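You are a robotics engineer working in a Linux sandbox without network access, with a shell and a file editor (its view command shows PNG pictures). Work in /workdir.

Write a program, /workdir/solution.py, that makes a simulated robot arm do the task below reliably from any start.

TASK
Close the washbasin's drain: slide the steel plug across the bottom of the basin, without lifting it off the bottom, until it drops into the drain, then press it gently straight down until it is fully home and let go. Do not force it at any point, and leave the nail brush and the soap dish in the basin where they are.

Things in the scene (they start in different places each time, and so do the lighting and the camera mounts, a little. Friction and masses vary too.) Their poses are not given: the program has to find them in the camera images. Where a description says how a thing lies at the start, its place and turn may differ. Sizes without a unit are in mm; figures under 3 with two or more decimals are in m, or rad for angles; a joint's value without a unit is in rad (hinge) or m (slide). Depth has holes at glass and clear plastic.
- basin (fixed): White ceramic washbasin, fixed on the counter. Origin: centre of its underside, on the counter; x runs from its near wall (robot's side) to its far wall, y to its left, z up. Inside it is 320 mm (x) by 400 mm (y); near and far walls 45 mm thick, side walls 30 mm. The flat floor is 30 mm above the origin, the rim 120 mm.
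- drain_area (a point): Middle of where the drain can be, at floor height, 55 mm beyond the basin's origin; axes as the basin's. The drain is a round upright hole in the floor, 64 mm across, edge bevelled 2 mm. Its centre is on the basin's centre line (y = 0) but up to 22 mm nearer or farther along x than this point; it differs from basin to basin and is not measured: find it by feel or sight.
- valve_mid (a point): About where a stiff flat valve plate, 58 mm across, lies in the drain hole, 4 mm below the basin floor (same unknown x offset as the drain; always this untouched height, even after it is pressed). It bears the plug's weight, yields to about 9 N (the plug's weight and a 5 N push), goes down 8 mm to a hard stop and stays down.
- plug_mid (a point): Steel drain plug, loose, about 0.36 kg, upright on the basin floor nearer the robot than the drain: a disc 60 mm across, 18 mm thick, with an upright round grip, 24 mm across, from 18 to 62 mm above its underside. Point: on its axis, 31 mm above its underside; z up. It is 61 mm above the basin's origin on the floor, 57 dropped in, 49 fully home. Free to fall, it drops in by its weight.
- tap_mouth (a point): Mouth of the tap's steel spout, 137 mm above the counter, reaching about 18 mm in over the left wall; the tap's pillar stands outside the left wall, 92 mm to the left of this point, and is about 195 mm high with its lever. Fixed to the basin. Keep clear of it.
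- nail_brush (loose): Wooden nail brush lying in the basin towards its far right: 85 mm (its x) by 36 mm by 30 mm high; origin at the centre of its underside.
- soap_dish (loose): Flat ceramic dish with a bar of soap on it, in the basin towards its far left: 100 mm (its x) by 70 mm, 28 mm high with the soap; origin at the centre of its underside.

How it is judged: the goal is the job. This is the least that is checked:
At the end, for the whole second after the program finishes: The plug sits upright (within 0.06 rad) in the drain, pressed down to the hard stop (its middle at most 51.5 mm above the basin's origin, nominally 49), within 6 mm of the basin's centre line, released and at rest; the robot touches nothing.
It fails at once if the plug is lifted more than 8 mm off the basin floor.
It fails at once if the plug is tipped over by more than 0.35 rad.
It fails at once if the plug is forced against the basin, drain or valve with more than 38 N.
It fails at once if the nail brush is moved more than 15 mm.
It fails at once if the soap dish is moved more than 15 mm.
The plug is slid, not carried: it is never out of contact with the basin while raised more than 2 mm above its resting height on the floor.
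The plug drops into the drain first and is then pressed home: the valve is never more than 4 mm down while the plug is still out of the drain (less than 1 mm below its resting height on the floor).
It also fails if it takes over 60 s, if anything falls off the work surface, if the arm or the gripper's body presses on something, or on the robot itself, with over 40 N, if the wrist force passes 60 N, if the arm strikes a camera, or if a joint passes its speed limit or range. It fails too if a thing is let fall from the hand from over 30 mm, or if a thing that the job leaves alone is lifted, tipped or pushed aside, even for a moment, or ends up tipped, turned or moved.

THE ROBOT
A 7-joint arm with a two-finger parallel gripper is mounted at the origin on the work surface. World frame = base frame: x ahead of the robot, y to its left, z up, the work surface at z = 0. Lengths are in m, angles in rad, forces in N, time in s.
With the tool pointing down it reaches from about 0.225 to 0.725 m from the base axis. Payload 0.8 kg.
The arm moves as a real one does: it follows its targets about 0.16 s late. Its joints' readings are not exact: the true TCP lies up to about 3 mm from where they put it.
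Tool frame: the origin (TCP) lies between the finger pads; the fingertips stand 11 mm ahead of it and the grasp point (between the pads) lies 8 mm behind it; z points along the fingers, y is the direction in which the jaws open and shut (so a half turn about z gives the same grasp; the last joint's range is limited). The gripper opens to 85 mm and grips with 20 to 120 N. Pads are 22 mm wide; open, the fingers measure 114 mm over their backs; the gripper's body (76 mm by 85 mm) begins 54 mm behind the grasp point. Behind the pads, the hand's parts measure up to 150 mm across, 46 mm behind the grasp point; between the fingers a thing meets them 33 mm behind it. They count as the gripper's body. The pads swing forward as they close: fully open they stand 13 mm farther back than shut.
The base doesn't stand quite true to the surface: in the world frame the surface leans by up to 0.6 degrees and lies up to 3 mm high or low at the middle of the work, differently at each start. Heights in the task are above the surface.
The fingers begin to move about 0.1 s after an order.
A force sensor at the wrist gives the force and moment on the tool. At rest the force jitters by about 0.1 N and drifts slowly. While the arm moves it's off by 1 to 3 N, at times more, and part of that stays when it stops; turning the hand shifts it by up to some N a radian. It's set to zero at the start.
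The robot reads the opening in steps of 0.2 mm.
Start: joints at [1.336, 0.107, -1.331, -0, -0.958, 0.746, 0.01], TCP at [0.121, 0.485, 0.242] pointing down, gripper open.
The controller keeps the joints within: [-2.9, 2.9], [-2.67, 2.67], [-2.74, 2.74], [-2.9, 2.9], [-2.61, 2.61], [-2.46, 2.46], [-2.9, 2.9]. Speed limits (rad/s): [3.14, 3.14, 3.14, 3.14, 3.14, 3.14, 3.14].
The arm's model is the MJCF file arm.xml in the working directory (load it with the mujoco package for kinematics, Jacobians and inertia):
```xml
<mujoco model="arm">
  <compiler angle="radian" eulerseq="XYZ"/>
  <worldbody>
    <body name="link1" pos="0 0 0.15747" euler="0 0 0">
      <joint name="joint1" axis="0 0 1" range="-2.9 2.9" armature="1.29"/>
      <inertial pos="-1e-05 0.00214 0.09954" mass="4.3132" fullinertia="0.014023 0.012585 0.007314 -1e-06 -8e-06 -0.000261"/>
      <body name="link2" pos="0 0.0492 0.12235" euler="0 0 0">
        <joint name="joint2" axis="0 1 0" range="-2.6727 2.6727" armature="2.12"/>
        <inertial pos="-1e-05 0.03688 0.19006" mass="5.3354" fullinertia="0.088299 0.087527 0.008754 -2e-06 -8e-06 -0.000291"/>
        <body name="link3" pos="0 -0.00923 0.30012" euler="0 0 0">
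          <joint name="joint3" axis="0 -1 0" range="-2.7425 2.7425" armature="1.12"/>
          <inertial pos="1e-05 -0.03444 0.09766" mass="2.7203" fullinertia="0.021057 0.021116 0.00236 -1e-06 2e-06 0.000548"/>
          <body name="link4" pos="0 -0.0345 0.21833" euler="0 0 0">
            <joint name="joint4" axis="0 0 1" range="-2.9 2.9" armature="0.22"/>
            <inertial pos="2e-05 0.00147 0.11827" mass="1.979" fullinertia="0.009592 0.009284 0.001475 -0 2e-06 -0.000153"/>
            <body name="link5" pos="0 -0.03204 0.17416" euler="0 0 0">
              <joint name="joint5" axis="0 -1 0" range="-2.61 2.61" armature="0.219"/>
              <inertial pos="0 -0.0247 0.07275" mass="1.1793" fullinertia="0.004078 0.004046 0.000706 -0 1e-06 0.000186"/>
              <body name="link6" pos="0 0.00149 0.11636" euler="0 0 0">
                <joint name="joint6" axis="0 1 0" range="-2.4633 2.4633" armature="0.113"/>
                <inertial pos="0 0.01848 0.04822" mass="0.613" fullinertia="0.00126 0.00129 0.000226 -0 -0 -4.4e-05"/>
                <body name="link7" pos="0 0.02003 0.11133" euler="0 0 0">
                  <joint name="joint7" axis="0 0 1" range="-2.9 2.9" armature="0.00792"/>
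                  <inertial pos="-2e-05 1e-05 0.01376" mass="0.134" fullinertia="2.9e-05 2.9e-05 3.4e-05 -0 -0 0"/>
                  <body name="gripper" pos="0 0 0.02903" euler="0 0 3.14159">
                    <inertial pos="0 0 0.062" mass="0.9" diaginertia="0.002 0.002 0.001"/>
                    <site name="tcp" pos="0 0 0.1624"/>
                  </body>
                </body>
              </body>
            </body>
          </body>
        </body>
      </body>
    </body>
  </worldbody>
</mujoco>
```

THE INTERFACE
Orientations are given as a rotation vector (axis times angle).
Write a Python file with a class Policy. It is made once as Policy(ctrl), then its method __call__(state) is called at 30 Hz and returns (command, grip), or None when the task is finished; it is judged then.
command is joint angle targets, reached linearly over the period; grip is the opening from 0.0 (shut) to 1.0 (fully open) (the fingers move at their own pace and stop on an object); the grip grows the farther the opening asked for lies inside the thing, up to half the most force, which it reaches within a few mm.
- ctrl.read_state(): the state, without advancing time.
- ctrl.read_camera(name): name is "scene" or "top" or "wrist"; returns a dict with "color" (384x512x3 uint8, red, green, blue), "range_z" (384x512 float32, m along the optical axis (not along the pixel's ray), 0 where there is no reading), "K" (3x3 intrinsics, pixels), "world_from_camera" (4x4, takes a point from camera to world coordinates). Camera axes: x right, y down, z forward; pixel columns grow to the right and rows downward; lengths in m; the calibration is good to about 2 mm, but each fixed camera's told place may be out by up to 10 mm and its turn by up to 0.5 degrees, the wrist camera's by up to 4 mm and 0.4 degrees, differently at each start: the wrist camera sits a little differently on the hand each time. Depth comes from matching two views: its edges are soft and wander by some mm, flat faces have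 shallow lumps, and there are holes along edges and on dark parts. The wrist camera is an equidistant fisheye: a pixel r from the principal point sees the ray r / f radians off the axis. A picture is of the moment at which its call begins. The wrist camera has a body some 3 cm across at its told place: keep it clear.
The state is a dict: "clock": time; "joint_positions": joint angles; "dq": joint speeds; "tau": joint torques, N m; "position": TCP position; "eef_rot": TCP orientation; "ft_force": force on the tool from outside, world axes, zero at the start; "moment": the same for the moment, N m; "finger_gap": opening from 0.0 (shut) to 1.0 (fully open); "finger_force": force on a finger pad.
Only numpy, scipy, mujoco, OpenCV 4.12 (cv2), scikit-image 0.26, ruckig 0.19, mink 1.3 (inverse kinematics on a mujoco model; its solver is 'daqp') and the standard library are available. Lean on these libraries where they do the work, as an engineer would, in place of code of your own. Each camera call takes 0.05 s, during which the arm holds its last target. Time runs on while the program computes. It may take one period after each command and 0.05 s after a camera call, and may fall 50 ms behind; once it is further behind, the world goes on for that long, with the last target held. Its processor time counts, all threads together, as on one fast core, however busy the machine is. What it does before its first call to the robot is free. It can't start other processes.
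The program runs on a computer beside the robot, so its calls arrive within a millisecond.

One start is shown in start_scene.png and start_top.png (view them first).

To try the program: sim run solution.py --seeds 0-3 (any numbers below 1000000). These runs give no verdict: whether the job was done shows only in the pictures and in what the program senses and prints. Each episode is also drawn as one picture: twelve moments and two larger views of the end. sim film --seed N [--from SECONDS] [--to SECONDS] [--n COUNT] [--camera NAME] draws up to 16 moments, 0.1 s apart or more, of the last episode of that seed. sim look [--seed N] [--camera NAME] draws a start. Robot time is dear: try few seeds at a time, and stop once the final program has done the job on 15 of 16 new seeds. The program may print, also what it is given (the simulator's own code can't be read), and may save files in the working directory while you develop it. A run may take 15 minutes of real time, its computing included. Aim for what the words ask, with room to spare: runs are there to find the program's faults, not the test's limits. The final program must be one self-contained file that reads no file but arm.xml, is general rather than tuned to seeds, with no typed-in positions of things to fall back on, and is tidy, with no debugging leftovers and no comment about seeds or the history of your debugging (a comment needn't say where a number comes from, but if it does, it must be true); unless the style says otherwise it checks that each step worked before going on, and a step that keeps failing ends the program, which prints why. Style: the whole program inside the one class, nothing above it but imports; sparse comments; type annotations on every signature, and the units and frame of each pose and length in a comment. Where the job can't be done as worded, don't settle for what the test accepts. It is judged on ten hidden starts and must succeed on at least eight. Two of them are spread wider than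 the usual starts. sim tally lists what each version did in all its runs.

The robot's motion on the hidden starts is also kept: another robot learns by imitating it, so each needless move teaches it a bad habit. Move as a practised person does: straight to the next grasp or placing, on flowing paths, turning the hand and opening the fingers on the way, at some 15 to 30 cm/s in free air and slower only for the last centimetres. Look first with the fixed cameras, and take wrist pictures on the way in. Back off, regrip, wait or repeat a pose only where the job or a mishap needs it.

View /workdir/start_scene.png

View /workdir/start_top.png

```bash
cd /workdir; ls -la; cat arm.xml; sim --help; nproc
```

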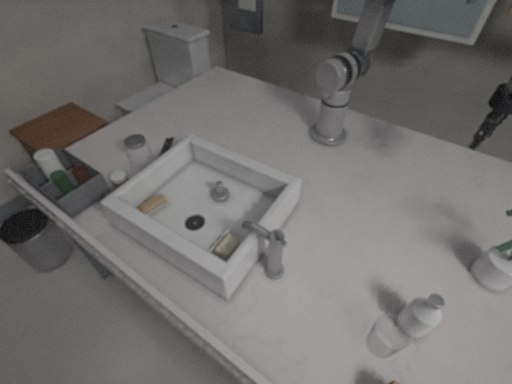

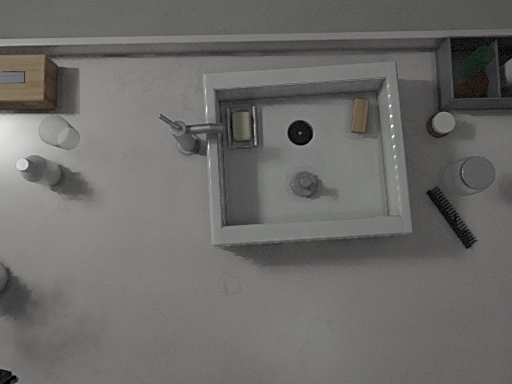

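```text
total 504
drwxr-xr-x  3 agent agent   4096 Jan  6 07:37 .
drwxr-xr-x 23 root  root    4096 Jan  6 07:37 ..
-rw-r--r--  1 agent agent   2409 Jan  1  1970 arm.xml
drwxr-xr-x  2 agent agent   4096 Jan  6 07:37 pics
-rw-r--r--  1 agent agent 241974 Jan  1  1970 start_scene.png
-rw-r--r--  1 agent agent 250385 Jan  1  1970 start_top.png
<mujoco model="arm">
  <compiler angle="radian" eulerseq="XYZ"/>
  <worldbody>
    <body name="link1" pos="0 0 0.15747" euler="0 0 0">
      <joint name="joint1" axis="0 0 1" range="-2.9 2.9" armature="1.29"/>
      <inertial pos="-1e-05 0.00214 0.09954" mass="4.3132" fullinertia="0.014023 0.012585 0.007314 -1e-06 -8e-06 -0.000261"/>
      <body name="link2" pos="0 0.0492 0.12235" euler="0 0 0">
        <joint name="joint2" axis="0 1 0" range="-2.6727 2.6727" armature="2.12"/>
        <inertial pos="-1e-05 0.03688 0.19006" mass="5.3354" fullinertia="0.088299 0.087527 0.008754 -2e-06 -8e-06 -0.000291"/>
        <body name="link3" pos="0 -0.00923 0.30012" euler="0 0 0">
          <joint name="joint3" axis="0 -1 0" range="-2.7425 2.7425" armature="1.12"/>
          <inertial pos="1e-05 -0.03444 0.09766" mass="2.7203" fullinertia="0.021057 0.021116 0.00236 -1e-06 2e-06 0.000548"/>
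          <body name="link4" pos="0 -0.0345 0.21833" euler="0 0 0">
            <joint name="joint4" axis="0 0 1" range="-2.9 2.9" armature="0.22"/>
            <inertial pos="2e-05 0.00147 0.11827" mass="1.979" fullinertia="0.009592 0.009284 0.001475 -0 2e-06 -0.000153"/>
            <body name="link5" pos="0 -0.03204 0.17416" euler="0 0 0">
              <joint name="joint5" axis="0 -1 0" range="-2.61 2.61" armature="0.219"/>
              <inertial pos="0 -0.0247 0.07275" mass="1.1793" fullinertia="0.004078 0.004046 0.000706 -0 1e-06 0.000186"/>
              <body name="link6" pos="0 0.00149 0.11636" euler="0 0 0">
                <joint name="joint6" axis="0 1 0" range="-2.4633 2.4633" armature="0.113"/>
                <inertial pos="0 0.01848 0.04822" mass="0.613" fullinertia="0.00126 0.00129 0.000226 -0 -0 -4.4e-05"/>
                <body name="link7" pos="0 0.02003 0.11133" euler="0 0 0">
                  <joint name="joint7" axis="0 0 1" range="-2.9 2.9" armature="0.00792"/>
                  <inertial pos="-2e-05 1e-05 0.01376" mass="0.134" fullinertia="2.9e-05 2.9e-05 3.4e-05 -0 -0 0"/>
                  <body name="gripper" pos="0 0 0.02903" euler="0 0 3.14159">
                    <inertial pos="0 0 0.062" mass="0.9" diaginertia="0.002 0.002 0.001"/>
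                    <site name="tcp" pos="0 0 0.1624"/>
                  </body>
                </body>
              </body>
            </body>
          </body>
        </body>
      </body>
    </body>
  </worldbody>
</mujoco>usage: sim [-h] {run,look,film,tally} ...

positional arguments:
  {run,look,film,tally}

options:
  -h, --help            show this help message and exit
4
```

```bash
cd /workdir; for c in run look film tally; do sim $c --help; done; ls pics; python -c "import matplotlib; print(matplotlib.__version__)"; python --version
```

```text
usage: sim run [-h] [--seeds SEEDS] [--film] program

positional arguments:
  program

options:
  -h, --help     show this help message and exit
  --seeds SEEDS
  --film
usage: sim look [-h] [--seed SEED] [--camera CAMERA]

options:
  -h, --help       show this help message and exit
  --seed SEED
  --camera CAMERA
usage: sim film [-h] [--seed SEED] [--from START] [--to STOP] [--n N]
                [--camera CAMERA]

options:
  -h, --help       show this help message and exit
  --seed SEED
  --from START
  --to STOP
  --n N
  --camera CAMERA
usage: sim tally [-h] [program]

positional arguments:
  program

options:
  -h, --help  show this help message and exit
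Python 3.13.15
Traceback (most recent call last):
  File "<string>", line 1, in <module>
    import matplotlib; print(matplotlib.__version__)
    ^^^^^^^^^^^^^^^^^
ModuleNotFoundError: No module named 'matplotlib'
```

```bash
cd /workdir; mkdir -p dev data; cat > dev/grab.py <<'E'
import numpy as np, pickle, glob
class Policy:
    def __init__(self, ctrl):
        self.c=ctrl
    def __call__(self, s):
        d={n:self.c.read_camera(n) for n in ("top","scene","wrist")}
        d["state"]=s
        k=len(glob.glob("/workdir/data/s_*.pkl"))
        import os,time
        pickle.dump(d,open(f"/workdir/data/s_{k}_{os.getpid()}.pkl","wb"))
        print(k,os.getpid(),s)
        for n in ("top","scene","wrist"): print(n,d[n]["K"],d[n]["world_from_camera"])
        return None
E
sim run dev/grab.py --seeds 0-7 | cut -c1-600 | head -120; ls data pics
```

```text
seed 0: ran (1.45 s)
  peaks (forces smoothed over 0.04 s; joint_speed as a share of its limit): {'wrist_N': 0.6, 'joint_speed': 0.01}
  printed:
    1 927 {'clock': 0.0, 'joint_positions': array([ 1.33604004e+00,  1.15839319e-01, -1.34221615e+00,  1.29646519e-03,
           -9.60880415e-01,  7.46024736e-01,  1.01182240e-02]), 'dq': array([ 0.00199589, -0.02046967,  0.01934029, -0.00119422,  0.00919788,
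           -0.00092762,  0.00013211]), 'tau': array([ -0.07743455, -25.46378904,  21.38192729,  -0.80362739,
             1.73324581,   0.1185787 ,   0.05597792]), 'position': array([0.11945331, 0.47995065, 0.23211809]), 'eef_rot': array([ 2.46516398,  1.92526781, -0.0298313 ]), 'ft_force': array([0., 0., 0.]), 'moment': array([-0.00140651, -0.00090978, -0.00211562]), 'finger_force': 0.0, 'finger_gap': 0.9992037470725995}
    top [[499.76426427   0.         246.62588921]
     [  0.         499.76426427 187.59533575]
     [  0.           0.           1.        ]] [[-0.01015667 -0.98757917  0.15679355  0.40026919]
     [-0.99994026  0.01066454  0.00239814 -0.01129711]
     [-0.00404048 -0.15675983 -0.98762849  1.23563728]
     [ 0.          0.          0.          1.        ]]
    scene [[293.25760656   0.         253.25662521]
     [  0.         293.25760656 191.53822221]
     [  0.           0.           1.        ]] [[-0.61018228  0.59356969 -0.52474052  1.0324044 ]
     [ 0.79211147  0.46993835 -0.38950914  0.35677493]
     [ 0.01539487 -0.65332456 -0.75692141  0.78094826]
     [ 0.          0.          0.          1.        ]]
    wrist [[297.31863964   0.         254.36430002]
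     [  0.         297.31863964 189.68165475]
     [  0.           0.           1.        ]] [[ 0.97029967 -0.22752386 -0.08216715  0.12213029]
     [-0.24189518 -0.91579361 -0.3206381   0.56316903]
     [-0.00229533  0.33099088 -0.94363116  0.35989589]
     [ 0.          0.          0.          1.        ]]
seed 1: ran (1.45 s)
  peaks (forces smoothed over 0.04 s; joint_speed as a share of its limit): {'wrist_N': 0.15, 'joint_speed': 0.0}
  printed:
    0 929 {'clock': 0.0, 'joint_positions': array([ 1.33614004e+00,  1.06821251e-01, -1.34256068e+00,  1.25708762e-03,
           -9.61007004e-01,  7.46215717e-01,  1.00965031e-02]), 'dq': array([ 0.00164582, -0.00107728,  0.00239525,  0.00302952,  0.00241534,
           -0.00012662,  0.00065871]), 'tau': array([ -0.26384809, -28.18945701,  21.59974165,  -0.7088737 ,
             1.81452732,   0.09909285,   0.0550309 ]), 'position': array([0.11946351, 0.48013908, 0.23641254]), 'eef_rot': array([ 2.46919005,  1.9286555 , -0.01960574]), 'ft_force': array([0., 0., 0.]), 'moment': array([ 0.00208771, -0.00477659,  0.0014132 ]), 'finger_force': 0.0, 'finger_gap': 0.9992037470725995}
    top [[499.76426427   0.         246.62588921]
     [  0.         499.76426427 187.59533575]
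     [  0.           0.           1.        ]] [[-0.02015922 -0.98743252  0.15675021  0.38708654]
     [-0.99978513  0.02066676  0.00160855  0.00803079]
     [-0.00482786 -0.1566841  -0.98763697  1.25296032]
     [ 0.          0.          0.          1.        ]]
    scene [[293.25760656   0.         253.25662521]
     [  0.         293.25760656 191.53822221]
     [  0.           0.           1.        ]] [[-0.57486934  0.60449836 -0.55145895  1.04326754]
     [ 0.81817557  0.4334555  -0.37776323  0.33901535]
     [ 0.01067566 -0.66835475 -0.74376607  0.73151832]
     [ 0.          0.          0.          1.        ]]
    wrist [[297.31863964   0.         254.36430002]
     [  0.         297.31863964 189.68165475]
     [  0.           0.           1.        ]] [[ 0.97032773 -0.22816184 -0.08003914  0.12190245]
     [-0.24178245 -0.91874371 -0.31217182  0.56241119]
     [-0.00230976  0.32226104 -0.94664803  0.36526294]
     [ 0.          0.          0.          1.        ]]
seed 2: ran (1.45 s)
  peaks (forces smoothed over 0.04 s; joint_speed as a share of its limit): {'wrist_N': 0.61, 'joint_speed': 0.01}
  printed:
    3 928 {'clock': 0.0, 'joint_positions': array([ 1.33604480e+00,  1.15869179e-01, -1.34222163e+00,  1.28751763e-03,
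           -9.60875799e-01,  7.46045707e-01,  1.01036867e-02]), 'dq': array([ 0.00395074, -0.01955334,  0.02132641, -0.00140465,  0.00837118,
           -0.00308458,  0.00028572]), 'tau': array([-3.15154624e-02, -2.55126653e+01,  2.13156549e+01, -7.97692554e-01,
            1.74237729e+00,  1.28419610e-01, -9.72960924e-03]), 'position': array([0.11945263, 0.47994273, 0.23210136]), 'eef_rot': array([ 2.46511529,  1.92526584, -0.0298856 ]), 'ft_force': array([0., 0., 0.]), 'moment': array([ 0.00052578,  0.00274305, -0.00149397]), 'finger_force': 0.0, 'finger_gap': 0.9992037470725995}
    top [[499.76426427   0.         246.62588921]
     [  0.         499.76426427 187.59533575]
     [  0.           0.           1.        ]] [[ 0.01132396 -0.9864073   0.16392804  0.3892669 ]
     [-0.99974708 -0.01435422 -0.01731254  0.01314704]
     [ 0.01943028 -0.16369053 -0.98632037  1.26206351]
     [ 0.          0.          0.          1.        ]]
    scene [[293.25760656   0.         253.25662521]
     [  0.         293.25760656 191.53822221]
     [  0.           0.           1.        ]] [[-0.60824442  0.59594282 -0.52430037  1.04835571]
     [ 0.79369904  0.44916819 -0.41023137  0.36661943]
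     [-0.00897539 -0.66565764 -0.74620329  0.76003805]
     [ 0.          0.          0.          1.        ]]
    wrist [[297.31863964   0.         254.36430002]
     [  0.         297.31863964 189.68165475]
     [  0.           0.           1.        ]] [[ 0.9702927  -0.22755555 -0.08216174  0.12213968]
     [-0.24192328 -0.91579013 -0.32062684  0.56317335]
     [-0.00228249  0.33097872 -0.94363546  0.35989071]
     [ 0.          0.          0.          1.        ]]
seed 3: ran (1.45 s)
  peaks (forces smoothed over 0.04 s; joint_speed as a share of its limit): {'wrist_N': 0.1, 'joint_speed': 0.0}
  printed:
    2 932 {'clock': 0.0, 'joint_positions': array([ 1.33593605e+00,  1.06816691e-01, -1.34255496e+00,  1.26664606e-03,
           -9.61010138e-01,  7.46139422e-01,  1.01066197e-02]), 'dq': array([ 0.00187713, -0.00028055,  0.00066365,  0.0004749 ,  0.00082783,
           -0.00188164, -0.00016474]), 'tau': array([  0.24407022, -28.4452311 ,  21.52245025,  -0.81329474,
             1.74316088,   0.14035231,   0.06770182]), 'position': array([0.11956337, 0.48013896, 0.23641677]), 'eef_rot': array([ 2.46944361,  1.92843028, -0.01951444]), 'ft_force': array([0., 0., 0.]), 'moment': array([-0.00138946, -0.00193161, -0.00295376]), 'finger_force': 0.0, 'finger_gap': 0.9992037470725995}
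    top [[499.76426427   0.         246.62588921]
     [  0.         499.76426427 187.59533575]
     [  0.           0.           1.        ]] [[ 0.02344334 -0.98972907  0.14102047  0.39261029]
     [-0.9996968  -0.02214565  0.01076465  0.00253295]
     [-0.0075311  -0.14123007 -0.98994815  1.25667211]
     [ 0.          0.          0.          1.        ]]
    scene [[293.25760656   0.         253.25662521]
     [  0.         293.25760656 191.53822221]
     [  0.           0.           1.        ]] [[-0.59995872  0.60836154 -0.51956307  1.04326141]
     [ 0.79995518  0.44724041 -0.40005965  0.35376753]
     [-0.0110113  -0.65564644 -0.75498774  0.76313961]
     [ 0.          0.          0.          1.        ]]
    wrist [[297.31863964   0.         254.36430002]
     [  0.         297.31863964 189.68165475]
     [  0.           0.           1.        ]] [[ 0.97026429 -0.22841948 -0.08007344  0.12206335]
     [-0.24203728 -0.91870184 -0.31209756  0.56238656]
     [-0.00227445  0.32219787 -0.94666961  0.36527199]
     [ 0.          0.          0.          1.        ]]
seed 4: ran (1.45 s)
  peaks (forces smoothed over 0.04 s; joint_speed as a share of its limit): {'wrist_N': 0.15, 'joint_speed': 0.0}
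  printed:
    5 1459 {'clock': 0.0, 'joint_positions': array([ 1.33610676e+00,  1.06712062e-01, -1.33070124e+00,  1.26410494e-03,
           -9.61382789e-01,  7.46294842e-01,  1.00834110e-02]), 'dq': array([ 2.55046521e-03, -7.74275410e-04,  5.20390930e-05,  2.60241005e-03,
           -1.38023297e-04, -3.59638884e-04, -9.74632095e-05]), 'tau': array([-1.87575852e-01, -2.79505843e+01,  2.44578245e+01, -7.66803541e-01,
            1.94912861e+00,  1.29572472e-01, -2.44470269e-02]), 'position': array([0.12037331, 0.48388539, 0.24194977]), 'eef_rot': array([ 2.47490621,  1.9330974 , -0.00552106]), 'ft_force': array([0., 0., 0.]), 'moment': array([ 0.00548636, -0.00394054,  0.00589173]), 'finger_force': 0.0, 'finger_gap': 0.9992037470725995}
    top [[499.76426427   0.         246.62588921]
     [  0.         499.76426427 187.59533575]
     [  0.           0.           1.        ]] [[ 0.01038806 -0.98659472  0.16285866  0.3874455 ]
     [-0.99983643 -0.00783676  0.01630031 -0.00335289]
     [-0.01480551 -0.16300135 -0.98651475  1.25495236]
     [ 0.          0.          0.          1.        ]]
    scene [[293.25760656   0.         253.25662521]
     [  0.         293.25760656 191.53822221]
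     [  0.           0.           1.        ]] [[-0.58014358  0.59242239 -0.55898939  1.05154532]
     [ 0.81450943  0.4195987  -0.40063865  0.38108465]
     [-0.00279609 -0.68773007 -0.72596111  0.76275261]
     [ 0.          0.          0.          1.        ]]
    wrist [[297.31863964   0.         254.36430002]
data:
s_0_929.pkl
s_1_927.pkl
s_2_932.pkl
s_3_928.pkl
s_4_1466.pkl
s_5_1459.pkl
s_6_1465.pkl
s_7_1462.pkl

pics:
```

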